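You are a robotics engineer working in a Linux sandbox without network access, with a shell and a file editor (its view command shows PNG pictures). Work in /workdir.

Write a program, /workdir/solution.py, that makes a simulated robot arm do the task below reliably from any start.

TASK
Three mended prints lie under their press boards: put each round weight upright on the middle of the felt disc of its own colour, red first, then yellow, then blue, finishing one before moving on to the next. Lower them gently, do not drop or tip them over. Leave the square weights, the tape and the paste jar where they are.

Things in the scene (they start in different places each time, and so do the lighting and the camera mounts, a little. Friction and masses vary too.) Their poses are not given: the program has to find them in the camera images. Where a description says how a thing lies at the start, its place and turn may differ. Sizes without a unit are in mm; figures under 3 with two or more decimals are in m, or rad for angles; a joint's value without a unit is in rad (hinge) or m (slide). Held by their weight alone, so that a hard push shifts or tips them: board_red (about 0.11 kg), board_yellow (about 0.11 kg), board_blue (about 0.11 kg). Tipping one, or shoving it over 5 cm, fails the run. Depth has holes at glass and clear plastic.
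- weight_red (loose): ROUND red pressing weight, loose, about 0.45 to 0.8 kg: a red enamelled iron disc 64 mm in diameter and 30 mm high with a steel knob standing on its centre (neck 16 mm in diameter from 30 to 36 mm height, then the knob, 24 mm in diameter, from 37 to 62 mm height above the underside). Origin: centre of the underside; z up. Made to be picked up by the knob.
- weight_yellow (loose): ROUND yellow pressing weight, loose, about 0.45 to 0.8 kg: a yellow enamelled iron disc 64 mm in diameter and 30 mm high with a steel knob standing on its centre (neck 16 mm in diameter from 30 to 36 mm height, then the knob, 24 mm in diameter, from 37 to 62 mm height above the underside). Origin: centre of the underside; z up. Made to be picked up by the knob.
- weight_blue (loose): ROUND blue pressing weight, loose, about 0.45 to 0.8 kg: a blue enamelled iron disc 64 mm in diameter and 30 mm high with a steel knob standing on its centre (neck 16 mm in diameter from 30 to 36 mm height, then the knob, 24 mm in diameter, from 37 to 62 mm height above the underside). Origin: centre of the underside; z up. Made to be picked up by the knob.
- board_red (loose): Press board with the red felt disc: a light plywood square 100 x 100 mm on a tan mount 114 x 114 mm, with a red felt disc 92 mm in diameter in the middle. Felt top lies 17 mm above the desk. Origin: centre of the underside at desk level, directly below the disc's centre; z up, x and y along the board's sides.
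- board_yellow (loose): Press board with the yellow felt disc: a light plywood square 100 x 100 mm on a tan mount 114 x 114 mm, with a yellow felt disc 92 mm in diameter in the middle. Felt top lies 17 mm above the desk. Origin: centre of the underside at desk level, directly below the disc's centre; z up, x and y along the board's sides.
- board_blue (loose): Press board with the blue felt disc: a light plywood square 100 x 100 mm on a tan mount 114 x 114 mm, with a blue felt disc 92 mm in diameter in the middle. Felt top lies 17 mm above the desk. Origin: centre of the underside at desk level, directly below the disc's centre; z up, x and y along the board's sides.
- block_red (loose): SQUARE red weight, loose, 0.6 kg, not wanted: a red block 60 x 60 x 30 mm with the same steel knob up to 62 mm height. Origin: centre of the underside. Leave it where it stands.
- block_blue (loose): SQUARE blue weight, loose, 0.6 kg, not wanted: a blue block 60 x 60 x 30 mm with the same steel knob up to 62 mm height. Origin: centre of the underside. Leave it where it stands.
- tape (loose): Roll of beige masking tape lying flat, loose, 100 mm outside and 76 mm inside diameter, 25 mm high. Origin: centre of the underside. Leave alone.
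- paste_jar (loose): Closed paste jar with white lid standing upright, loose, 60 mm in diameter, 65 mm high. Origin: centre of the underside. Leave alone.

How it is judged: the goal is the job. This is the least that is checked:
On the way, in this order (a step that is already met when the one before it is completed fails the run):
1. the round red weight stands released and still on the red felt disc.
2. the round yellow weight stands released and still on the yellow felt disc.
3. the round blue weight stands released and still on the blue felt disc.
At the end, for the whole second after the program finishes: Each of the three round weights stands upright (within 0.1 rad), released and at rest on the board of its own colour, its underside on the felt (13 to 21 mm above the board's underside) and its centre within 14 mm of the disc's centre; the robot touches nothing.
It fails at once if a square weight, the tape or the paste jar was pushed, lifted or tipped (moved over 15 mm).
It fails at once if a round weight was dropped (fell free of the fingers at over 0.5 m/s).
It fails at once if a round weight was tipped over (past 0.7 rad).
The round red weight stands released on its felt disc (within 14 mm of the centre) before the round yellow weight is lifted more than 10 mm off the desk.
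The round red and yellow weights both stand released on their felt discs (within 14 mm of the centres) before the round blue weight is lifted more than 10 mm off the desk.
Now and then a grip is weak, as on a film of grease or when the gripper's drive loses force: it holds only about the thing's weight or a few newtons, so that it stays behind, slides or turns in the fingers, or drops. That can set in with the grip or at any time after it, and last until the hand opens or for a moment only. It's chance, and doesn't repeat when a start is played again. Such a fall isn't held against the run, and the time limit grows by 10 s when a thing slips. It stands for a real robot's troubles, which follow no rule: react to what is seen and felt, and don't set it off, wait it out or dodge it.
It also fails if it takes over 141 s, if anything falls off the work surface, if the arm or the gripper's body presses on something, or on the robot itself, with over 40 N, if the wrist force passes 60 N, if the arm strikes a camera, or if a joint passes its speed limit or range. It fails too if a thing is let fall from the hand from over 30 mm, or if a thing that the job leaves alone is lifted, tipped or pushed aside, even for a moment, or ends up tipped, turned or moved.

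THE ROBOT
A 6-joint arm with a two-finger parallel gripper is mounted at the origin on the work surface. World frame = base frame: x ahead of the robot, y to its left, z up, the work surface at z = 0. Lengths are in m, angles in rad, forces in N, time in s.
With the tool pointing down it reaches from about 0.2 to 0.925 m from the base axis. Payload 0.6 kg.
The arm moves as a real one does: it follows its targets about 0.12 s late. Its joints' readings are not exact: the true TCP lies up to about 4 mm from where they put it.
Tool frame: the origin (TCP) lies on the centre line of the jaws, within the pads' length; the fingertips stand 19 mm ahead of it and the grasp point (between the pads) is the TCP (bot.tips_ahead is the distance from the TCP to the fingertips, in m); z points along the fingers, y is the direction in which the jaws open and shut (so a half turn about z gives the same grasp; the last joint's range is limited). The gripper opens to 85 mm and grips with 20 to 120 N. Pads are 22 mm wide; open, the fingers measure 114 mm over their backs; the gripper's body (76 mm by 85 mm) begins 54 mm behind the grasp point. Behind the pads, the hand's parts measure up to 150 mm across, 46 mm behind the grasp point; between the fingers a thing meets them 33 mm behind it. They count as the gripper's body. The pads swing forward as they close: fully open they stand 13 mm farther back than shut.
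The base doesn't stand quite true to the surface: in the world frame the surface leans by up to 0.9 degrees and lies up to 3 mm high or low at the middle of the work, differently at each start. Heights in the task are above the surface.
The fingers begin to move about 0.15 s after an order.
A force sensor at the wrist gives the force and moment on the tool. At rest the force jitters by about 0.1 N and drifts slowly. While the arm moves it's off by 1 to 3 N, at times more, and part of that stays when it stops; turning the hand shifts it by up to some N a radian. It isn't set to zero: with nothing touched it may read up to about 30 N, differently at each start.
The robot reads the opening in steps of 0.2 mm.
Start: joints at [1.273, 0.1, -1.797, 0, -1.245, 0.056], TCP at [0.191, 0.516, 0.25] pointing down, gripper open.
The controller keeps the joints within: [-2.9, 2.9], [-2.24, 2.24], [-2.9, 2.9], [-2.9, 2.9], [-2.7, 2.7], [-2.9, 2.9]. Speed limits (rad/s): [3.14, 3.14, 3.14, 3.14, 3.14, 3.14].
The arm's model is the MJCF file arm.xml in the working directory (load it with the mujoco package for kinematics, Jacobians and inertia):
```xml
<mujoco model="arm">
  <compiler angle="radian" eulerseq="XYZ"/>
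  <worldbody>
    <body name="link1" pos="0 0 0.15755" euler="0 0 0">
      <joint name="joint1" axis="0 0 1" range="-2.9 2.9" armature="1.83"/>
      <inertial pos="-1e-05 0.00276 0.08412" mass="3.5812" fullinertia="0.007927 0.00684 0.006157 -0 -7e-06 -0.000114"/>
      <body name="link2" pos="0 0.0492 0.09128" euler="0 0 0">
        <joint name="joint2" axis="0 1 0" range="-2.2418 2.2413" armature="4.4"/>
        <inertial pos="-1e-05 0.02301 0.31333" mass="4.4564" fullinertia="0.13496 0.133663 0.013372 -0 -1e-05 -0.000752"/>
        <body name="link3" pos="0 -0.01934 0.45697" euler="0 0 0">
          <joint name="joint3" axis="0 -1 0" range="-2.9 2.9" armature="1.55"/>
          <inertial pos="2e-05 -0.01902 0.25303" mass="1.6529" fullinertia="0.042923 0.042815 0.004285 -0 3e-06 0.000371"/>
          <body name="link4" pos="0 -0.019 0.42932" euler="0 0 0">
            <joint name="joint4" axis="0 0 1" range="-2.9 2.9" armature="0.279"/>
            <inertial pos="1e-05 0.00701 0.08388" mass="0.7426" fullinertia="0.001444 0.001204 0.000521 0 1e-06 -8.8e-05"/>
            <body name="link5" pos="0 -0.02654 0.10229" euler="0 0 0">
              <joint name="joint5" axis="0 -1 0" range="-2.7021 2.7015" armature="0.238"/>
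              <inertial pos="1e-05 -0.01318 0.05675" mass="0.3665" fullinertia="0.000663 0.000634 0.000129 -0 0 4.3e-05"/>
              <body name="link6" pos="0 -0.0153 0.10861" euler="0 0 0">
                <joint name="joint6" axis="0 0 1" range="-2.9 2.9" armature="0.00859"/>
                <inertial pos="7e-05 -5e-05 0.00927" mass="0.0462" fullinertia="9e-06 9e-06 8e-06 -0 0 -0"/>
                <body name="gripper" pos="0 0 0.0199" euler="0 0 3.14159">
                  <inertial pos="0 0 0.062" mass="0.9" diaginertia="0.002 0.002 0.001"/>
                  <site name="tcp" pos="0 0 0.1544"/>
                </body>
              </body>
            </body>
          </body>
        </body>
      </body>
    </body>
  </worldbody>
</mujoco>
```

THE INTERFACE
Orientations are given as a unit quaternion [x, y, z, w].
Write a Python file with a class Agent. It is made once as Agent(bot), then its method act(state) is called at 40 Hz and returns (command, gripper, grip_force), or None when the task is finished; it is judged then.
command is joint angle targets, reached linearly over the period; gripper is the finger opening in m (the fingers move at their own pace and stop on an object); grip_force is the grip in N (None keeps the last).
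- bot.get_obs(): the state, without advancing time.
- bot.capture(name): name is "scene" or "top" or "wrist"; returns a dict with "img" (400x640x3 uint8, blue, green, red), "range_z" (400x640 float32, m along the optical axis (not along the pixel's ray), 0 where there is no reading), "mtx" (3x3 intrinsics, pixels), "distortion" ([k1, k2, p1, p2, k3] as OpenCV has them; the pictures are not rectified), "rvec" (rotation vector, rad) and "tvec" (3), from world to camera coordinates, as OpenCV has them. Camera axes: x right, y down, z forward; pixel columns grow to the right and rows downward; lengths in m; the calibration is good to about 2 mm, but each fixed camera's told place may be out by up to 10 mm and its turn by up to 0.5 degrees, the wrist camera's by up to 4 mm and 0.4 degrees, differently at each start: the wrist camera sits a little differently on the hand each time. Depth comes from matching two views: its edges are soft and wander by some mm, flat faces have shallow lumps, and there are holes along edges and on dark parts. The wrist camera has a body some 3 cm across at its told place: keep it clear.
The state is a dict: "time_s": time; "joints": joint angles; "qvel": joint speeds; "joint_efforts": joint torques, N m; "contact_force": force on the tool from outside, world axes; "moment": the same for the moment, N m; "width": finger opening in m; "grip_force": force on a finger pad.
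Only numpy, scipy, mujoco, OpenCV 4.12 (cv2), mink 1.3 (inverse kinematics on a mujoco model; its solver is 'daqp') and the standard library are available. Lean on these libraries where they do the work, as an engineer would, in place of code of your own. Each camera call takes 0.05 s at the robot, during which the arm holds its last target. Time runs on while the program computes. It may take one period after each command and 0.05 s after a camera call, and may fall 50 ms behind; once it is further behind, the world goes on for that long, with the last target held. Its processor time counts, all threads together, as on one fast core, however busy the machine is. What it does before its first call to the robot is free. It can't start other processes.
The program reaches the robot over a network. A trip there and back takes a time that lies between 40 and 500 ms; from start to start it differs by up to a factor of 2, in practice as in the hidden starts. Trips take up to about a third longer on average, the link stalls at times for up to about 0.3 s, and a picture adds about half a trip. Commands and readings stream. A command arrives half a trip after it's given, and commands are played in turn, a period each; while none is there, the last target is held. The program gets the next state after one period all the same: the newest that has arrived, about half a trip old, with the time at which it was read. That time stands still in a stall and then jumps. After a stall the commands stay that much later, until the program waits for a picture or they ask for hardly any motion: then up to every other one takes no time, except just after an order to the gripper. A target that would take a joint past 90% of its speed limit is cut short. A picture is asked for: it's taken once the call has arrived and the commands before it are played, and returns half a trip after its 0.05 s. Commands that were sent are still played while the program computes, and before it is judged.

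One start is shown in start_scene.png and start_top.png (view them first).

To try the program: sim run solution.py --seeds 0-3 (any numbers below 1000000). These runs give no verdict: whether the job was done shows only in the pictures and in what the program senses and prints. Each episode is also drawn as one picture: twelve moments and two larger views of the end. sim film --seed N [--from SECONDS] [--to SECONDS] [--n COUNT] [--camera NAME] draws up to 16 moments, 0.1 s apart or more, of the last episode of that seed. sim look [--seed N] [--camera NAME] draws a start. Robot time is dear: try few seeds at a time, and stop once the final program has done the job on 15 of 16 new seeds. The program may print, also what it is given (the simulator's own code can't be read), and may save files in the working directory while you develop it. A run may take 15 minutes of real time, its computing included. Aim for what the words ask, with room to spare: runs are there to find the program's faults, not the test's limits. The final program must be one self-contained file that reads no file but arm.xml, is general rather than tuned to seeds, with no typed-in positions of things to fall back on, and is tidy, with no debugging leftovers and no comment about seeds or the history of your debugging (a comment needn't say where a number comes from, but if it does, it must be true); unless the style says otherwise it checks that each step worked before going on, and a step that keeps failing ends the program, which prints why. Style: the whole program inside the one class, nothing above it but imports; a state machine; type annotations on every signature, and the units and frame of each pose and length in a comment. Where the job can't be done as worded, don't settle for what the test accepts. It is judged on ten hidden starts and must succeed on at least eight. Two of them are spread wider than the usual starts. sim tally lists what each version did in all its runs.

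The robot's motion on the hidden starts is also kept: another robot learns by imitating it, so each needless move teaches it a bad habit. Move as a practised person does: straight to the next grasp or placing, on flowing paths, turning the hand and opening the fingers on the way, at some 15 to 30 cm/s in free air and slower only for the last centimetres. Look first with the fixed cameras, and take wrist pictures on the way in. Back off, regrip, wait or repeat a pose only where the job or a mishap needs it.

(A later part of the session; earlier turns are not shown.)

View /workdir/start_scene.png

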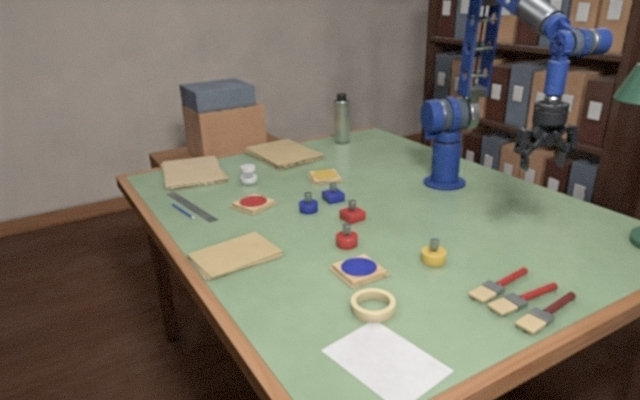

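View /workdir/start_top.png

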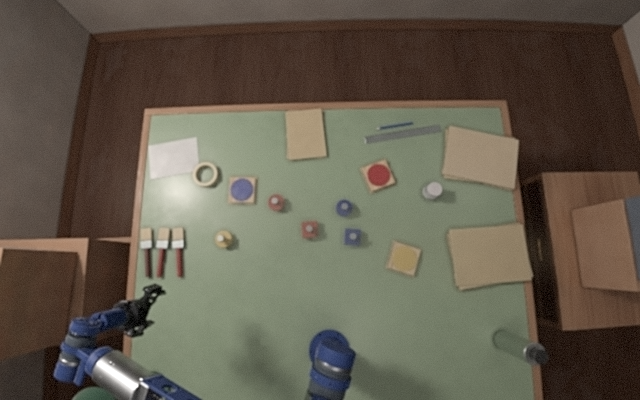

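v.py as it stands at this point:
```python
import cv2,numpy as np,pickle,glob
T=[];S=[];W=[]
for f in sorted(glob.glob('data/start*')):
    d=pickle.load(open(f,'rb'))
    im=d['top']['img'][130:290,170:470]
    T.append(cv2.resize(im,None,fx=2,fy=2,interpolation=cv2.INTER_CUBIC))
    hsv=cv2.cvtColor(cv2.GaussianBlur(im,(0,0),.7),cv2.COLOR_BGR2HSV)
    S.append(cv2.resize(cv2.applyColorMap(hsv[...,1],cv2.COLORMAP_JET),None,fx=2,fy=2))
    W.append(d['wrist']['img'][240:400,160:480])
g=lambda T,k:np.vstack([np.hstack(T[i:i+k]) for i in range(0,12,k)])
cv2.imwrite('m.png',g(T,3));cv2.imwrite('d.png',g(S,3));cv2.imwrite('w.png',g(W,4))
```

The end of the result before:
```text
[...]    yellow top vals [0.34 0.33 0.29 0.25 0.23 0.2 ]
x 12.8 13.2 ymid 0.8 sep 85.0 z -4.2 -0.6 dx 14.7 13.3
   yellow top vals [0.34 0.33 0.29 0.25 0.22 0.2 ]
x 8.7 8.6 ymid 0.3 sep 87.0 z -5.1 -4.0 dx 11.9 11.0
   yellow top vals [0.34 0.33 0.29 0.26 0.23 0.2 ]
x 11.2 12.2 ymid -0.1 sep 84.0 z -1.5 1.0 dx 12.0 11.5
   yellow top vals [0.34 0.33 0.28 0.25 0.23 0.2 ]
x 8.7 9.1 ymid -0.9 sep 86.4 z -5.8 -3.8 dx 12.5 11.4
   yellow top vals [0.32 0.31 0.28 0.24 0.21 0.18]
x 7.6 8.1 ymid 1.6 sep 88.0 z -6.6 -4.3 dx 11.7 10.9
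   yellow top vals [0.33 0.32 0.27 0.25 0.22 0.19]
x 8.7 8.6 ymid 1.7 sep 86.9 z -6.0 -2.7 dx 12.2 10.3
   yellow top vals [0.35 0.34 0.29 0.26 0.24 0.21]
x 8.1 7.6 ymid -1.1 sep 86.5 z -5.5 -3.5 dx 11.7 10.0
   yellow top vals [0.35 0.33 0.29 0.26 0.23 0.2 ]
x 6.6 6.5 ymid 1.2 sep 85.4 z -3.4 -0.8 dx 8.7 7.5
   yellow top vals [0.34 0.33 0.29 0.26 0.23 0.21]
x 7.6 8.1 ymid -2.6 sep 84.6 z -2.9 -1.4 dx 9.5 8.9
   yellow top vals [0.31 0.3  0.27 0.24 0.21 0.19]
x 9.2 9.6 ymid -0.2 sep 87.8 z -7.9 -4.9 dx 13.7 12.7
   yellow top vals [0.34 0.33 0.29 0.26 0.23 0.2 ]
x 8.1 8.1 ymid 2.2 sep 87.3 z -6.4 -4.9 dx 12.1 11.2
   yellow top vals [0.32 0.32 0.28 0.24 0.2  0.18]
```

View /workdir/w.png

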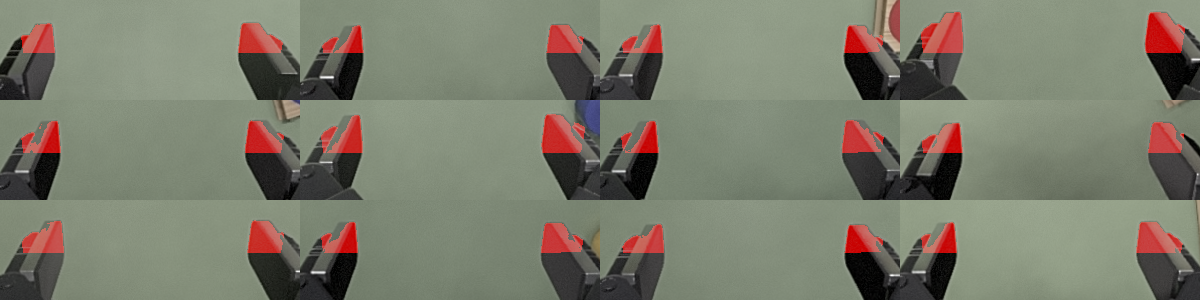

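```bash
cd /workdir; cat > solution.py <<'E'
from collections import deque
from typing import Any, Callable, NamedTuple

import cv2
import mink
import mujoco
import numpy as np
from scipy.interpolate import BPoly
from scipy.optimize import least_squares
from scipy.spatial.transform import Rotation, Slerp


class Agent:
    """Puts the round red, yellow and blue weights on their felt discs, in that order.

    A state machine. Each state is a method that looks or feels, queues the next motion and
    returns the state to enter when that motion has been sent:

        survey -> reach -> inspect -> grip -> carry -> aim -> land -> verify -> reach ... finish

    A weight that slips, or stands badly, is found again and picked up anew from `reach`.
    Lengths are in m, angles in rad, forces in N, times in s. Positions are in the world (base)
    frame unless a comment says otherwise; a "height" is measured from the desk's surface.
    """

    class Failure(Exception):
        """A step cannot be made to work; the message says why."""

    class View(NamedTuple):
        """A picture freed of distortion, with its geometry."""
        bgr: np.ndarray      # H x W x 3 colours
        eye: np.ndarray      # camera centre, m, world
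        rays: np.ndarray     # H x W x 3 lines of sight, world axes
        points: np.ndarray   # H x W x 3, m, world; NaN where there is no depth

    class Disc(NamedTuple):
        """A flat round face seen by the wrist camera."""
        centre: np.ndarray   # m, world
        normal: np.ndarray   # upward unit vector, world axes
        misfit: float        # m, typical distance of its outline from a circle

    COLOURS = ("red", "yellow", "blue")
    TINT_MIN = {"red": 0.25, "yellow": 0.27, "blue": 0.12}   # see _tint
    UP = np.array([0.0, 0.0, 1.0])   # world axes

    # The things: radii and heights, m.
    WEIGHT_RADIUS = 0.032
    WEIGHT_FACE = 0.030      # the iron disc's top, above its underside
    KNOB_TOP = 0.062         # above the underside
    KNOB_WIDTH = 0.024
    FELT_RADIUS = 0.046
    FELT_TOP = 0.017         # above the desk

    # The hand.
    GRASP_HEIGHT = 0.054     # m, TCP above the underside of the weight it holds
    OPENING = 0.052          # m, between the pads while they pass the knob
    GRIP_FORCE = 30.0        # N
    OPEN_TIP = np.array([0.0085, 0.0431, 0.006])   # m, tool frame: a fully open fingertip's
    #                                                inner corner on the camera's side

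    # The motion.
    PERIOD = 0.025           # s
    RAMP = 0.5               # s, to gather or lose speed
    BLEND = 0.3              # s, by which successive legs of a move overlap
    FREE_SPEED = 0.28        # m/s
    LIFT_SPEED = 0.18        # m/s
    NEAR_SPEED = 0.15        # m/s, going down to the knob
    LOWER_SPEED = 0.04       # m/s, going down to the felt
    CREEP_SPEED = 0.005      # m/s, feeling for the felt
    TURN_SPEED = 1.2         # rad/s
    LOOK_HEIGHT = 0.135      # m, of the TCP when it travels empty and looks at a weight
    CLEARANCE = 0.028        # m, under a carried weight
    HOVER_GAP = 0.020        # m, between weight and felt when the felt is looked at
    INNER_REACH = 0.27       # m, paths stay this far from the base axis
    CELL = 0.005             # m, side of a cell of the obstacle map
    MAP_HALF = 1.1           # m, the map spans this far in +-x and +-y

    # The checks.
    TOUCH_FORCE = 3.0        # N, relief of the wrist that shows the felt bears the weight
    BUMP_FORCE = 15.0        # N, upward force that stops a descent
    PLACE_TOLERANCE = 0.007  # m, between the centres of weight and felt
    TILT_TOLERANCE = 0.07    # rad
    MAX_TRIES = 5            # for each weight
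    TIME_LIMIT = 135.0       # s

    def __init__(self, bot: Any) -> None:
        model = mujoco.MjModel.from_xml_path("arm.xml")
        self.arm = mink.Configuration(model)
        self.tcp_task = mink.FrameTask("tcp", "site", position_cost=1.0, orientation_cost=0.5)
        self.limits = [mink.ConfigurationLimit(model)]
        self.bot = bot
        self.obs: dict = bot.get_obs()
        self.arm.update(np.array(self.obs["joints"]))

        # The pose last commanded (TCP: m, world; tool to world rotation), and those to come.
        self.pos, self.rot = self._tcp(self.obs["joints"])
        self.opening = 0.085                     # m
        self.queue: deque = deque()              # of (pos, rot)
        self.guard: Callable | None = None       # watches a motion; may return a new state
        self.state: Callable | None = self._survey
        self.entered = 0.0                       # s, when the present state was first run

        self.mount_error = np.zeros(3)           # m, tool frame: wrist camera, true minus told
        self.desk = np.zeros(3)                  # its z = desk . (x, y, 1), m, world
        # The map: xy, m, as the top camera has the world; adding `shift` gives the arm's xy.
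        self.shift = np.zeros(2)
        self.felts: dict[str, np.ndarray] = {}
        self.weights: dict[str, list[np.ndarray]] = {}   # likeliest to be the round one first
        self.clutter = np.zeros((0, 3))          # rows of x, y, height of all else on the desk

        self.todo = list(self.COLOURS)
        self.tries = 0
        self.mislaid = False                     # the present weight has left its mapped place
        self.felt: Agent.Disc | None = None      # the present felt, as last seen
        self.rest_force = 0.0                    # N, upward wrist force before a descent

    def act(self, state: dict) -> tuple[np.ndarray, float, float] | None:
        """Sends the next pose of the present motion; with none left, runs the next state."""
        self.obs = state
        try:
            if state["time_s"] > self.TIME_LIMIT:
                raise self.Failure("the time is up")
            if self.guard is not None and (reaction := self.guard()) is not None:
                self.guard, self.state = None, reaction
            while not self.queue:
                if self.state is None:
                    return None
                self.guard = None
                following = self.state()
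                if following != self.state:
                    self.entered = self.obs["time_s"]
                self.state = following
        except self.Failure as failure:
            print(f"Stopped with {', '.join(self.todo) or 'nothing'} still to do: {failure}")
            return None
        self.pos, self.rot = self.queue.popleft()
        return self._joints(self.pos, self.rot), self.opening, self.GRIP_FORCE

    # ------------------------------------------------------------------ states

    def _survey(self) -> Callable:
        """Maps the desk with the top camera and checks the wrist camera against the fingers."""
        for _ in range(3):
            missing = self._map_desk(self._view("top"))
            if not missing:
                self._calibrate_wrist(self._view("wrist"))
                return self._reach
        raise self.Failure(f"the top camera does not show the {' or the '.join(missing)}")

    def _reach(self) -> Callable:
        """Takes the empty hand to where it can look down at the weight."""
        xy = self.weights[self.todo[0]][0] + self.shift
        goal = np.append(xy, self._desk_z(xy) + self.LOOK_HEIGHT)
        self.opening = self.OPENING
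        start, legs = self.pos, []
        rise = self._desk_z(start) + self.LOOK_HEIGHT - start[2]
        if rise > 0.005:
            start = start + rise * self.UP
            legs.append((np.array([self.pos, start]), self.LIFT_SPEED))
        legs.append((self._route(start, goal, None)[0], self.FREE_SPEED))
        self._move(legs, self._downward(xy, self._finger_turn(xy)), turn_leg=-1)
        return self._inspect

    def _inspect(self) -> Callable:
        """Finds the weight with the wrist camera and brings the fingers down beside its knob."""
        colour = self.todo[0]
        candidates = self.weights[colour]
        view = self._view("wrist")
        self._fit_desk(view, 0.25)
        faces = self._weight_faces(view, colour, candidates[0] + self.shift,
                                   0.16 if self.mislaid else 0.04)
        face = next((f for f in faces if f.misfit < 0.001), None)
        if face is None:
            if self.mislaid:
                return self._retry("it is not under the hand", self._stand_back)
            candidates.append(candidates.pop(0))
            return self._retry("no round weight is where one was expected", self._reach)
        if self.mislaid:
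            candidates[0] = face.centre[:2] - self.shift
            if self._is_placed(face):
                return self._advance
        else:
            self.shift = face.centre[:2] - candidates[0]

        axis = face.normal if self._tilt(face) > self.TILT_TOLERANCE else self.UP
        grasp = face.centre + (self.GRASP_HEIGHT - self.WEIGHT_FACE) * axis
        upright = self._downward(grasp, self._finger_turn(grasp[:2]))
        lean = Rotation.align_vectors([axis], [self.UP])[0]
        path = self._curve([self.pos, grasp + 0.07 * axis, grasp + 0.05 * axis, grasp])
        self._move([(path, self.NEAR_SPEED)], lean * upright, turn_share=0.6)
        self.rest_force = self.obs["contact_force"][2]
        self.guard = self._watch_descent
        return self._grip

    def _grip(self) -> Callable:
        """Closes the fingers until they bear firmly on something as wide as the knob."""
        closing = self.opening == 0.0
        self.opening = 0.0
        self.mislaid = True
        on_knob = abs(self.obs["width"] - self.KNOB_WIDTH) < 0.003
        if on_knob and self.obs["grip_force"] > 0.6 * self.GRIP_FORCE:
            return self._carry
        if closing and self.obs["time_s"] - self.entered > 1.5:
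            if on_knob:
                return self._retry("the grip is weak", self._regrip)
            return self._retry("the fingers missed the knob", self._let_go)
        self._hold(self.PERIOD)
        return self._grip

    def _regrip(self) -> Callable:
        """Opens the fingers just clear of the knob, to close them afresh."""
        self.opening = self.OPENING
        self._hold(0.5)
        return self._grip

    def _carry(self) -> Callable:
        """Lifts the weight and carries it low, around tall things, to just above its felt."""
        xy = self.felts[self.todo[0]] + self.shift
        goal = np.append(xy, self._desk_z(xy) + self.FELT_TOP + self.HOVER_GAP + self.GRASP_HEIGHT)
        path, overflown = self._route(self.pos, goal, self._obstacles(self.WEIGHT_RADIUS + 0.015))
        height = max(overflown, self.FELT_TOP) + self.CLEARANCE + self.GRASP_HEIGHT
        path[:, 2] = self._desk_z(path) + height
        self._move([(np.array([self.pos, path[0]]), self.LIFT_SPEED), (path, self.FREE_SPEED),
                    (np.array([path[-1], goal]), self.LIFT_SPEED)], self._downward(xy), turn_leg=1)
        self.guard = self._watch_carry
        return self._aim

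    def _aim(self) -> Callable:
        """Measures the felt and the held weight in one picture and lowers one onto the other."""
        colour = self.todo[0]
        view = self._view("wrist")
        if (reaction := self._watch_carry()) is not None:
            return reaction
        self._fit_desk(view, 0.25)
        felt = self._felt_face(view, colour)
        faces = self._weight_faces(view, colour, self.pos[:2], 0.015)
        if felt is None or not faces:
            self._hold(0.1)
            return self._retry("the felt or the held weight cannot be made out", self._aim)
        self.felt = felt
        self.felts[colour] = felt.centre[:2] - self.shift
        underside = faces[0].centre - self.WEIGHT_FACE * faces[0].normal
        goal = self._tcp(self.obs["joints"])[0] + felt.centre - underside - 0.0005 * self.UP
        above = np.append(goal[:2], self.pos[2])
        path = self._curve([self.pos, above, (above + goal) / 2, goal])
        self._move([(path, self.LOWER_SPEED)], self.rot)
        self.rest_force = self.obs["contact_force"][2]
        self.guard = self._watch_landing
        return self._land

    def _land(self) -> Callable:
        """Feels on downward if the felt has not yet taken the weight; the guard ends this."""
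        self._hold(0.2)
        steps = round(0.008 / self.CREEP_SPEED / self.PERIOD)
        self.queue.extend((self.pos - depth * self.UP, self.rot)
                          for depth in np.linspace(0.0, 0.008, steps))
        self.guard = self._watch_landing
        return self._release

    def _release(self) -> Callable:
        """Opens the fingers."""
        self.opening = self.OPENING
        self._hold(0.3)
        return self._verify

    def _verify(self) -> Callable:
        """Checks that the weight is free of the fingers and stands on the middle of its felt."""
        colour = self.todo[0]
        view = self._view("wrist")
        if self.obs["width"] < self.KNOB_WIDTH + 0.004:
            if self.obs["time_s"] - self.entered > 2.5:
                raise self.Failure("the fingers do not open")
            self._hold(0.1)
            return self._verify
        self.felt = self._felt_face(view, colour) or self.felt
        faces = self._weight_faces(view, colour, self.pos[:2], 0.04)
        if faces and self._is_placed(faces[0]):
            return self._advance
        return self._retry("it does not stand on the middle of the felt", self._reach)

    def _advance(self) -> Callable:
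        """Goes on to the next weight."""
        self.todo.pop(0)
        self.tries, self.mislaid, self.felt = 0, False, None
        return self._reach if self.todo else self._finish

    def _finish(self) -> None:
        """Raises the hand clear of the last weight."""
        goal = np.append(self.pos[:2], self._desk_z(self.pos) + self.LOOK_HEIGHT)
        self._move([(np.array([self.pos, goal]), self.LIFT_SPEED)], self.rot)
        print("All three weights stand on their felts.")

    def _let_go(self) -> Callable:
        """Opens the fingers before the hand leaves after a mishap."""
        self.opening = self.OPENING
        self._hold(0.3)
        return self._reach

    def _stand_back(self) -> Callable:
        """Raises the wrist camera for a wider view."""
        goal = np.append(self.pos[:2], self._desk_z(self.pos) + 0.32)
        self._move([(np.array([self.pos, goal]), self.FREE_SPEED)], self.rot)
        return self._search

    def _search(self) -> Callable:
        """Looks from high up for a weight that is not where it was lost."""
        colour = self.todo[0]
        faces = self._weight_faces(self._view("wrist"), colour, self.pos[:2], 0.5)
        faces = [f for f in faces if all(np.linalg.norm(f.centre[:2] - self.shift - block) > 0.04
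                                         for block in self.weights[colour][1:])]
        if not faces:
            raise self.Failure(f"the {colour} weight is lost or lies on its side")
        self.weights[colour][0] = faces[0].centre[:2] - self.shift
        return self._reach

    def _retry(self, trouble: str, state: Callable) -> Callable:
        """Counts a failed step and passes on to `state`, or gives up."""
        self.tries += 1
        if self.tries >= self.MAX_TRIES:
            raise self.Failure(f"{self.tries} tries failed, the last because {trouble}")
        print(f"{self.obs['time_s']:.1f} s, {self.todo[0]} weight: {trouble}; trying again.")
        return state

    # ------------------------------------------------------------------ guards and checks

    def _watch_descent(self) -> Callable | None:
        """Stops the open hand if it comes down on something."""
        if self.obs["contact_force"][2] - self.rest_force < self.BUMP_FORCE:
            return None
        self.queue.clear()
        self.mislaid = True
        return self._retry("the fingers met something", self._reach)

    def _watch_carry(self) -> Callable | None:
        """Keeps track of the held weight, and brakes if the fingers close on nothing."""
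        if self.obs["width"] > self.KNOB_WIDTH - 0.004:
            self.weights[self.todo[0]][0] = self._tcp(self.obs["joints"])[0][:2] - self.shift
            return None
        self._brake()
        return self._retry("it slipped from the fingers", self._reach)

    def _watch_landing(self) -> Callable | None:
        """Ends the descent once the felt bears the weight."""
        if self.obs["width"] < self.KNOB_WIDTH - 0.004:
            self.queue.clear()
            return self._watch_carry()
        relief = self.obs["contact_force"][2] - self.rest_force
        if relief < self.TOUCH_FORCE:
            return None
        self.queue.clear()
        return self._release

    def _is_placed(self, face: Disc) -> bool:
        """Whether the weight with this top face stands upright on the middle of its felt."""
        if self.felt is None:
            return False
        offset = face.centre - self.WEIGHT_FACE * face.normal - self.felt.centre   # m, world axes
        return bool(np.linalg.norm(offset[:2]) < self.PLACE_TOLERANCE and abs(offset[2]) < 0.004
                    and self._tilt(face) < self.TILT_TOLERANCE)

    @staticmethod
    def _tilt(face: Disc) -> float:
        """The face's angle from level, rad."""
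        return float(np.arccos(min(face.normal[2], 1.0)))

    # ------------------------------------------------------------------ seeing

    def _view(self, camera: str) -> View:
        """Takes a picture and works out where each of its pixels lies."""
        shot = self.bot.capture(camera)
        self.obs = self.bot.get_obs()
        mtx = shot["mtx"]
        rows, cols = shot["range_z"].shape
        maps = cv2.initUndistortRectifyMap(mtx, shot["distortion"], None, mtx, (cols, rows),
                                           cv2.CV_32FC1)
        bgr = cv2.remap(shot["img"], *maps, cv2.INTER_LINEAR).astype(np.float32)
        depth = cv2.remap(shot["range_z"], *maps, cv2.INTER_NEAREST)   # m, along the optical axis
        depth[depth <= 0] = np.nan
        to_world = cv2.Rodrigues(shot["rvec"])[0].T
        eye = -to_world @ shot["tvec"]
        if camera == "wrist":
            eye = eye + self.rot.apply(self.mount_error)
        pixels = np.dstack(np.meshgrid(np.arange(cols, dtype=np.float32),
                                       np.arange(rows, dtype=np.float32)))
        rays = cv2.transform(pixels, to_world @ np.linalg.inv(mtx))
        points = eye.astype(np.float32) + rays * depth[..., None]
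        return self.View(cv2.GaussianBlur(bgr, (0, 0), 0.8) + 1.0, eye, rays, points)

    @staticmethod
    def _tint(bgr: np.ndarray, colour: str) -> np.ndarray:
        """How strongly each pixel shows the colour (at most 1), whatever its brightness."""
        blue, green, red = cv2.split(bgr)
        if colour == "red":
            return np.where(green - blue < red - green, 1 - green / red, 0)
        if colour == "blue":
            return 1 - np.maximum(green, red) / blue
        return np.where((red > green) & (red - green < green - blue), 1 - blue / green, 0)

    @staticmethod
    def _on_plane(eye: np.ndarray, rays: np.ndarray, point: np.ndarray,
                  normal: np.ndarray) -> np.ndarray:
        """Where rays from `eye` meet the plane through `point` (m, all in one frame)."""
        return eye + rays * ((point - eye) @ normal / (rays @ normal))[..., None]

    @staticmethod
    def _fit_plane(points: np.ndarray, scale: float) -> np.ndarray:
        """The plane z = fit . (x, y, 1) that most points (m) lie on, to within `scale` (m)."""
        points = points[::max(1, len(points) // 1200)].astype(float)
        design = np.column_stack([points[:, :2], np.ones(len(points))])
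        return least_squares(lambda fit: design @ fit - points[:, 2],
                             [0.0, 0.0, np.median(points[:, 2])], jac=lambda fit: design.copy(),
                             loss="cauchy", f_scale=scale, x_scale="jac").x

    def _fit_desk(self, view: View, radius: float) -> None:
        """Updates the desk's plane from what lies within `radius` (m) of the hand."""
        points = view.points[::4, ::4].reshape(-1, 3)
        blue, green, red = view.bgr[::4, ::4].reshape(-1, 3).T
        on_desk = ((np.abs(points[:, 2]) < 0.025) & (green > red) & (green > blue)
                   & (np.linalg.norm(points[:, :2] - self.pos[:2], axis=1) < radius))
        if on_desk.sum() > 500:
            self.desk = self._fit_plane(points[on_desk], 0.001)

    def _desk_z(self, place: np.ndarray) -> np.ndarray:
        """The desk's z (m, world) under one place or many (xy first on the last axis)."""
        return place[..., 0] * self.desk[0] + place[..., 1] * self.desk[1] + self.desk[2]

    def _map_desk(self, view: View) -> list[str]:
        """Maps felts, weights and obstacles from the top view; returns what it could not find."""
        x, y, z = np.moveaxis(view.points, -1, 0)
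        in_reach = (x > 0) & (np.hypot(x, y) > 0.18) & (np.hypot(x, y) < 0.95)
        plane = self._fit_plane(view.points[in_reach & (np.abs(z) < 0.04)], 0.002)
        height = z - (plane[0] * x + plane[1] * y + plane[2])
        in_reach &= (height > -0.02) & (height < 0.1)
        # The camera's told pose is less sure than the desk's, which is taken to be z = 0 here.
        missing = []
        for colour in self.COLOURS:
            tinted = self._tint(view.bgr, colour) > self.TINT_MIN[colour]
            felts, weights = [], []
            for outline in cv2.findContours(tinted.astype(np.uint8), cv2.RETR_EXTERNAL,
                                            cv2.CHAIN_APPROX_NONE)[0]:
                if len(outline) < 20:
                    continue
                inside = np.zeros(tinted.shape, np.uint8)
                cv2.fillConvexPoly(inside, cv2.convexHull(outline), 1)
                inside = (inside > 0) & in_reach
                if inside.sum() < 60:
                    continue
                peak = np.percentile(height[inside], 90)
                has_knob = peak > self.WEIGHT_FACE
                level = np.median(z[inside] - height[inside]) + (0.02 if has_knob else self.FELT_TOP)
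                rim = self._on_plane(view.eye, view.rays[outline[:, 0, 1], outline[:, 0, 0]],
                                     level * self.UP, self.UP)[:, :2]
                hull = cv2.convexHull(rim.astype(np.float32) * 1000)   # mm
                moments = cv2.moments(hull)
                xy = np.array([moments["m10"], moments["m01"]]) / moments["m00"] / 1000
                radius = np.sqrt(moments["m00"] / np.pi) / 1000
                narrow, wide = sorted(cv2.minAreaRect(hull)[1])
                if narrow < 0.7 * wide:
                    continue
                if has_knob and 0.02 < radius < 0.045:
                    weights.append((self._squareness(hull[:, 0] / 1000 - xy), xy))
                elif not has_knob and peak > 0.008 and abs(radius - self.FELT_RADIUS) < 0.014:
                    felts.append((abs(radius - self.FELT_RADIUS), xy))
            self.weights[colour] = [xy for _, xy in sorted(weights, key=lambda found: found[0])]
            if not weights:
                missing.append(f"{colour} weight")
            if felts:
                self.felts[colour] = min(felts, key=lambda found: found[0])[1]
            else:
                missing.append(f"{colour} felt")
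        raised = in_reach & (height > 0.01)
        for xy in sum(self.weights.values(), []):
            raised &= np.hypot(x - xy[0], y - xy[1]) > 0.05
        self.clutter = np.column_stack([x[raised], y[raised], height[raised]])
        return missing

    @staticmethod
    def _squareness(hull: np.ndarray) -> float:
        """The size (m) of the four-cornered part of an outline given about its centre (m)."""
        angles = np.linspace(0, 2 * np.pi, 64, endpoint=False)
        extent = (hull @ np.array([np.cos(angles), np.sin(angles)])).max(axis=0)
        return float(np.abs(np.fft.rfft(extent)[4]) / 32)

    def _calibrate_wrist(self, view: View) -> None:
        """Finds how far the wrist camera sits from its told place, from the open fingertips."""
        to_tool = self.rot.as_matrix()
        eye = (view.eye - self.pos) @ to_tool                      # m, tool frame
        seen = self._on_plane(eye, view.rays @ to_tool, self.OPEN_TIP, self.UP)
        near = (view.points[..., 2] > self.pos[2] - 0.03).astype(np.uint8)
        near = cv2.dilate(near, np.ones((7, 7), np.uint8)) > 0
        brightness = view.bgr[..., 1]
        corners = []                                               # xy, m, tool frame
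        for side in (-1, 1):
            box = ((np.abs(seen[..., 0] - self.OPEN_TIP[0]) < 0.016)
                   & (np.abs(side * seen[..., 1] - self.OPEN_TIP[1]) < 0.016))
            finger = seen[box & near & (brightness < 0.78 * np.median(brightness[box & ~near]))]
            if len(finger) < 100:
                return
            front = np.percentile(finger[:, 0], 99.5)
            inner = np.percentile(side * finger[finger[:, 0] > front - 0.006, 1], 1)
            corners.append([front, side * inner])
        scale = 2 * self.OPEN_TIP[1] / (corners[1][1] - corners[0][1])
        middle = np.append(np.mean(corners, axis=0), self.OPEN_TIP[2])
        error = self.OPEN_TIP * [1, 0, 1] - (eye + scale * (middle - eye))
        if np.linalg.norm(error) < 0.008:
            self.mount_error = error

    def _weight_faces(self, view: View, colour: str, near: np.ndarray, reach: float) -> list[Disc]:
        """Top faces of this colour's weights within `reach` (m) of xy `near`, nearest first."""
        height = view.points[..., 2] - self._desk_z(view.points)
        tinted = self._tint(view.bgr, colour) > self.TINT_MIN[colour]
        faces = self._discs(view, tinted, (height > 0.024) & (height < 0.11), near, reach,
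                            self.WEIGHT_RADIUS)
        return [face for face in faces if self._tilt(face) < 0.6]

    def _felt_face(self, view: View, colour: str) -> Disc | None:
        """The felt of this colour, if it shows under the hand."""
        height = view.points[..., 2] - self._desk_z(view.points)
        tinted = self._tint(view.bgr, colour) > self.TINT_MIN[colour]
        faces = self._discs(view, tinted, np.abs(height - self.FELT_TOP) < 0.006, self.pos[:2],
                            0.05, self.FELT_RADIUS)
        return next((face for face in faces if face.misfit < 0.001), None)

    def _discs(self, view: View, tinted: np.ndarray, level: np.ndarray, near: np.ndarray,
               reach: float, radius: float) -> list[Disc]:
        """Fits discs of `radius` (m) to the patches that are both `tinted` and `level`."""
        distance = np.hypot(view.points[..., 0] - near[0], view.points[..., 1] - near[1])
        mask = (tinted & level & (distance < reach + 1.5 * radius)).astype(np.uint8)
        mask = cv2.morphologyEx(mask, cv2.MORPH_CLOSE, np.ones((3, 3), np.uint8))
        mask = cv2.morphologyEx(mask, cv2.MORPH_OPEN, np.ones((3, 3), np.uint8))
        count, labels, stats, _ = cv2.connectedComponentsWithStats(mask)
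        discs = []
        for label in range(1, count):
            left, top, width, rows, area = stats[label]
            if area < 300:
                continue
            box = np.s_[max(top - 12, 0):top + rows + 12, max(left - 12, 0):left + width + 12]
            part = self.View(view.bgr[box], view.eye, view.rays[box], view.points[box])
            disc = self._fit_disc(part, labels[box] == label, tinted[box], radius)
            if disc is not None and np.linalg.norm(disc.centre[:2] - near) < reach:
                discs.append(disc)
        return sorted(discs, key=lambda disc: np.linalg.norm(disc.centre[:2] - near))

    def _fit_disc(self, view: View, patch: np.ndarray, tinted: np.ndarray,
                  radius: float) -> Disc | None:
        """Fits a plane to the patch, then a circle of `radius` (m) to its unhidden outline."""
        points = view.points[patch & np.isfinite(view.points[..., 2])]
        middle = points.mean(axis=0, dtype=float)
        slope_x, slope_y, lift = self._fit_plane(points - middle, 0.0005)
        middle[2] += lift
        normal = np.array([-slope_x, -slope_y, 1.0]) / np.linalg.norm([slope_x, slope_y, 1.0])
        above = (view.points - middle) @ normal                    # m, from the plane
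        flat = (patch & ~(np.abs(above) > 0.004)).astype(np.uint8)
        outlines = cv2.findContours(flat, cv2.RETR_EXTERNAL, cv2.CHAIN_APPROX_NONE)[0]
        if not outlines:
            return None
        cols, rows = max(outlines, key=cv2.contourArea)[:, 0].T
        hidden = cv2.dilate((above > 0.004).astype(np.uint8), np.ones((15, 15), np.uint8),
                            borderType=cv2.BORDER_CONSTANT, borderValue=1) > 0
        free = ~hidden[rows, cols]
        if free.sum() < 40:
            return None
        frame = Rotation.align_vectors([normal], [self.UP])[0]
        rim = self._on_plane(view.eye, view.rays[rows[free], cols[free]], middle, normal)
        rim = frame.inv().apply(rim - middle)[:, :2]               # m, in the plane
        start = np.linalg.lstsq(np.column_stack([2 * rim, np.ones(len(rim))]),
                                (rim ** 2).sum(axis=1), rcond=None)[0][:2]
        fit = least_squares(lambda centre: np.linalg.norm(rim - centre, axis=1) - radius, start,
                            loss="soft_l1", f_scale=0.0005, x_scale=0.01)
        misfit = np.median(np.abs(fit.fun))
        return self.Disc(middle + frame.apply(np.append(fit.x, 0.0)), normal, float(misfit))

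    # ------------------------------------------------------------------ planning

    def _cells(self, xy: np.ndarray) -> tuple[np.ndarray, np.ndarray]:
        """The obstacle map's rows and columns at these places (m, the map's xy)."""
        cells = np.round((np.clip(xy, -1.0, 1.0) + self.MAP_HALF) / self.CELL).astype(int)
        return cells[..., 0], cells[..., 1]

    def _obstacles(self, margin: float) -> np.ndarray:
        """A map of the greatest height (m) within `margin` (m), the present weight left out."""
        side = round(2 * self.MAP_HALF / self.CELL)
        heights = np.zeros((side, side), np.float32)
        np.maximum.at(heights, self._cells(self.clutter[:, :2]), self.clutter[:, 2])
        for colour, places in self.weights.items():
            for rank, xy in enumerate(places):
                if (colour, rank) == (self.todo[0], 0):
                    continue
                top = self.KNOB_TOP + (0.0 if rank or colour in self.todo else self.FELT_TOP)
                radius = 0.04 if rank else self.WEIGHT_RADIUS
                row, col = self._cells(xy)
                cv2.circle(heights, (int(col), int(row)), round(radius / self.CELL), top, -1)
        across = 2 * round(margin / self.CELL) + 1
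        return cv2.dilate(heights, cv2.getStructuringElement(cv2.MORPH_ELLIPSE, (across, across)))

    def _finger_turn(self, xy: np.ndarray) -> float:
        """The least turn of the hand (rad) that keeps its fingers off what stands around xy."""
        heights = self._obstacles(0.012)

        def cost(turn: float) -> float:
            across = self._downward(xy, turn).apply([0.0, 1.0, 0.0])[:2]
            backs = xy - self.shift + np.outer([-0.045, 0.045], across)
            return max(heights[self._cells(backs)].max(), self.WEIGHT_FACE) + 0.005 * abs(turn)

        return min(np.linspace(-1.5, 1.5, 11), key=cost)

    def _route(self, start: np.ndarray, goal: np.ndarray,
               heights: np.ndarray | None) -> tuple[np.ndarray, float]:
        """The best of a fan of gentle curves (m, world), and the greatest height under it (m)."""
        chord = goal - start
        aside = np.cross(self.UP, chord)
        bows = np.linspace(-0.48, 0.48, 17)
        first, second = (bow.reshape(-1, 1) for bow in np.meshgrid(bows, bows))
        paths = self._curve(np.broadcast_arrays(start, start + chord / 3 + first * aside,
                                                goal - chord / 3 + second * aside, goal))
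        steps = np.diff(paths, axis=0)                             # point x curve x 3
        cost = np.linalg.norm(steps, axis=2).sum(axis=0)
        cost += 0.5 * np.linalg.norm(np.diff(steps, axis=0), axis=2).sum(axis=0)
        radii = np.linalg.norm(paths[..., :2], axis=2)
        cost += 20 * np.maximum(self.INNER_REACH - radii.min(axis=0), 0)
        cost += 20 * np.maximum(radii.max(axis=0) - 0.85, 0)
        under = np.zeros(radii.shape)
        if heights is not None:
            under = heights[self._cells(paths[..., :2] - self.shift)]
            cost += 5 * np.maximum(under.max(axis=0), 0.022) + 4 * under.mean(axis=0)
        best = np.argmin(cost)
        return paths[:, best], float(under[:, best].max())

    @staticmethod
    def _curve(controls: list[np.ndarray]) -> np.ndarray:
        """Points along the Bezier curve with these control points (m, world)."""
        return BPoly(np.array(controls)[:, None], [0.0, 1.0])(np.linspace(0.0, 1.0, 120))

    def _downward(self, xy: np.ndarray, turn: float | None = None) -> Rotation:
        """The tool pointing down at xy (m, world), its x axis `turn` (rad) off the outward line.

        Without `turn`, the hand keeps the turn it has.
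        """
        if turn is None:
            ahead = self.rot.apply([1.0, 0.0, 0.0])
            turn = np.arctan2(ahead[1], ahead[0]) - np.arctan2(self.pos[1], self.pos[0])
        return Rotation.from_euler("xz", [np.pi, np.arctan2(xy[1], xy[0]) + turn])

    # ------------------------------------------------------------------ moving

    def _move(self, legs: list[tuple[np.ndarray, float]], rot: Rotation, turn_leg: int = 0,
              turn_share: float = 1.0) -> None:
        """Queues legs (points: m, world; speed: m/s), each blending into the next.

        The tool turns to `rot` over the first `turn_share` of leg number `turn_leg`.
        """
        turning = (rot * self.rot.inv()).magnitude() / self.TURN_SPEED / turn_share   # s
        ramp = np.hanning(round(self.RAMP / self.PERIOD) + 2)[1:-1]
        overlap = round(self.BLEND / self.PERIOD)
        timed, begin = [], 0
        for number, (path, speed) in enumerate(legs):
            along = np.append(0.0, np.linalg.norm(np.diff(path, axis=0), axis=1).cumsum())
            cruise = max(along[-1] / speed, turning * (number == turn_leg % len(legs)))
            pace = np.convolve(np.ones(int(cruise / self.PERIOD) + 1), ramp)
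            timed.append((path, along, begin, pace.cumsum() / pace.sum()))
            begin += len(pace) - overlap
        ticks = np.arange(begin + overlap)
        positions, shares = np.tile(self.pos, (len(ticks), 1)), []
        for path, along, begin, progress in timed:
            shares.append(np.interp(ticks, begin + np.arange(len(progress)), progress, left=0.0))
            positions += np.column_stack([np.interp(shares[-1] * along[-1], along, axis)
                                          for axis in (path - path[0]).T])
        turned = np.clip(shares[turn_leg] / turn_share, 0.0, 1.0)
        if turn_share < 1.0:
            turned = np.sin(turned * np.pi / 2)
        rotations = Slerp([0.0, 1.0], Rotation.concatenate([self.rot, rot]))(turned)
        self.queue.extend(zip(positions, rotations))

    def _hold(self, duration: float) -> None:
        """Queues standing still for `duration` (s)."""
        self.queue.extend([(self.pos, self.rot)] * round(duration / self.PERIOD))

    def _brake(self) -> None:
        """Replaces the queued motion by a smooth stop along the same path."""
        ahead = [(self.pos, self.rot), *self.queue]
        ticks = np.minimum(np.linspace(1.0, 0.0, 12).cumsum(), len(ahead) - 1)
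        positions = np.column_stack([np.interp(ticks, np.arange(len(ahead)), axis)
                                     for axis in np.array([pos for pos, _ in ahead]).T])
        self.queue = deque(zip(positions, (ahead[round(tick)][1] for tick in ticks)))

    def _tcp(self, joints: np.ndarray) -> tuple[np.ndarray, Rotation]:
        """The TCP's position (m, world) and the tool's rotation at these joint angles (rad)."""
        commanded = self.arm.q
        self.arm.update(np.asarray(joints))
        pose = self.arm.get_transform_frame_to_world("tcp", "site")
        self.arm.update(commanded)
        return pose.translation().copy(), Rotation.from_matrix(pose.rotation().as_matrix())

    def _joints(self, pos: np.ndarray, rot: Rotation) -> np.ndarray:
        """Joint angles (rad), close to the last ones, that put the TCP at `pos` (m, world)."""
        self.tcp_task.set_target(mink.SE3.from_rotation_and_translation(
            mink.SO3.from_matrix(rot.as_matrix()), pos))
        for _ in range(2):
            velocity = mink.solve_ik(self.arm, [self.tcp_task], self.PERIOD, "daqp", damping=1e-6,
                                     limits=self.limits)
            self.arm.integrate_inplace(velocity, self.PERIOD)
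        return self.arm.q
E
cat > off.py <<'E'
import pickle,glob,numpy as np,time,cv2
from solution import Agent
class Bot:
    def __init__(s,d): s.d=d
    def get_obs(s): return s.d['st']
    def capture(s,n): return s.d[n]
T=[]
for f in sorted(glob.glob('data/start*')):
    d=pickle.load(open(f,'rb'));a=Agent(Bot(d));sq=[]
    a._squareness=lambda h:(sq.append(round(Agent._squareness(h)*1e3,2)),Agent._squareness(h))[1]
    t=time.process_time();a._survey();t1=time.process_time();a._reach()
    print(sq,(a.mount_error*1e3).round(1),round(t1-t,3),round(time.process_time()-t1,3),len(a.queue))
    c=d['top'];im=cv2.resize(c['img'],None,fx=2,fy=2)
    def mark(xy,z,col):
        u=cv2.projectPoints(np.array([[*xy,z]]),c['rvec'],c['tvec'],c['mtx'],c['distortion'])[0][0,0];cv2.circle(im,tuple((2*u).astype(int)),4,col,-1)
    for k in a.COLOURS:
        mark(a.felts[k],.017,(0,0,0));mark(a.weights[k][0],.03,(0,255,0))
        for w in a.weights[k][1:]:mark(w,.03,(255,0,255))
    for k in a.COLOURS:
        a.todo=list(a.COLOURS[a.COLOURS.index(k):])
        p,h=a._route(np.append(a.weights[k][0],0),np.append(a.felts[k],0),a._obstacles(.047))
        cv2.polylines(im,[(2*cv2.projectPoints(np.ascontiguousarray(p+[0,0,.02]),c['rvec'],c['tvec'],c['mtx'],c['distortion'])[0]).astype(np.int32)],False,(255,255,255) if h<.03 else (0,0,255))
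        a.weights[k][0]=a.felts[k]
    T.append(im[260:580,340:940])
T.append(T[0]*0);cv2.imwrite('m.png',np.vstack([np.hstack(T[i:i+3]) for i in range(0,15,3)]))
E
python off.py
```

View /workdir/m.png

```text
[0.72, 2.53, 1.43, 2.46, 0.8] [0.7 2.8 0.8] 0.106 0.007 72
[2.95, 0.62, 0.99, 2.99, 0.84] [ 1.7 -1.3  0.8] 0.091 0.006 79
[2.99, 0.53, 1.39, 3.07, 0.48] [ 2.5 -0.7 -0.9] 0.098 0.006 156
[3.27, 0.52, 0.09, 0.28, 2.67] [-3.4 -0.9 -1.9] 0.087 0.006 59
[0.29, 2.27, 2.17, 0.24, 2.71] [-0.8 -0.2  1.2] 0.082 0.006 132
Traceback (most recent call last):
  File "/workdir/off.py", line 11, in <module>
    t=time.process_time();a._survey();t1=time.process_time();a._reach()
                          ~~~~~~~~~^^
  File "/workdir/solution.py", line 148, in _survey
    raise self.Failure(f"the top camera does not show the {' or the '.join(missing)}")
solution.Agent.Failure: the top camera does not show the yellow weight
```

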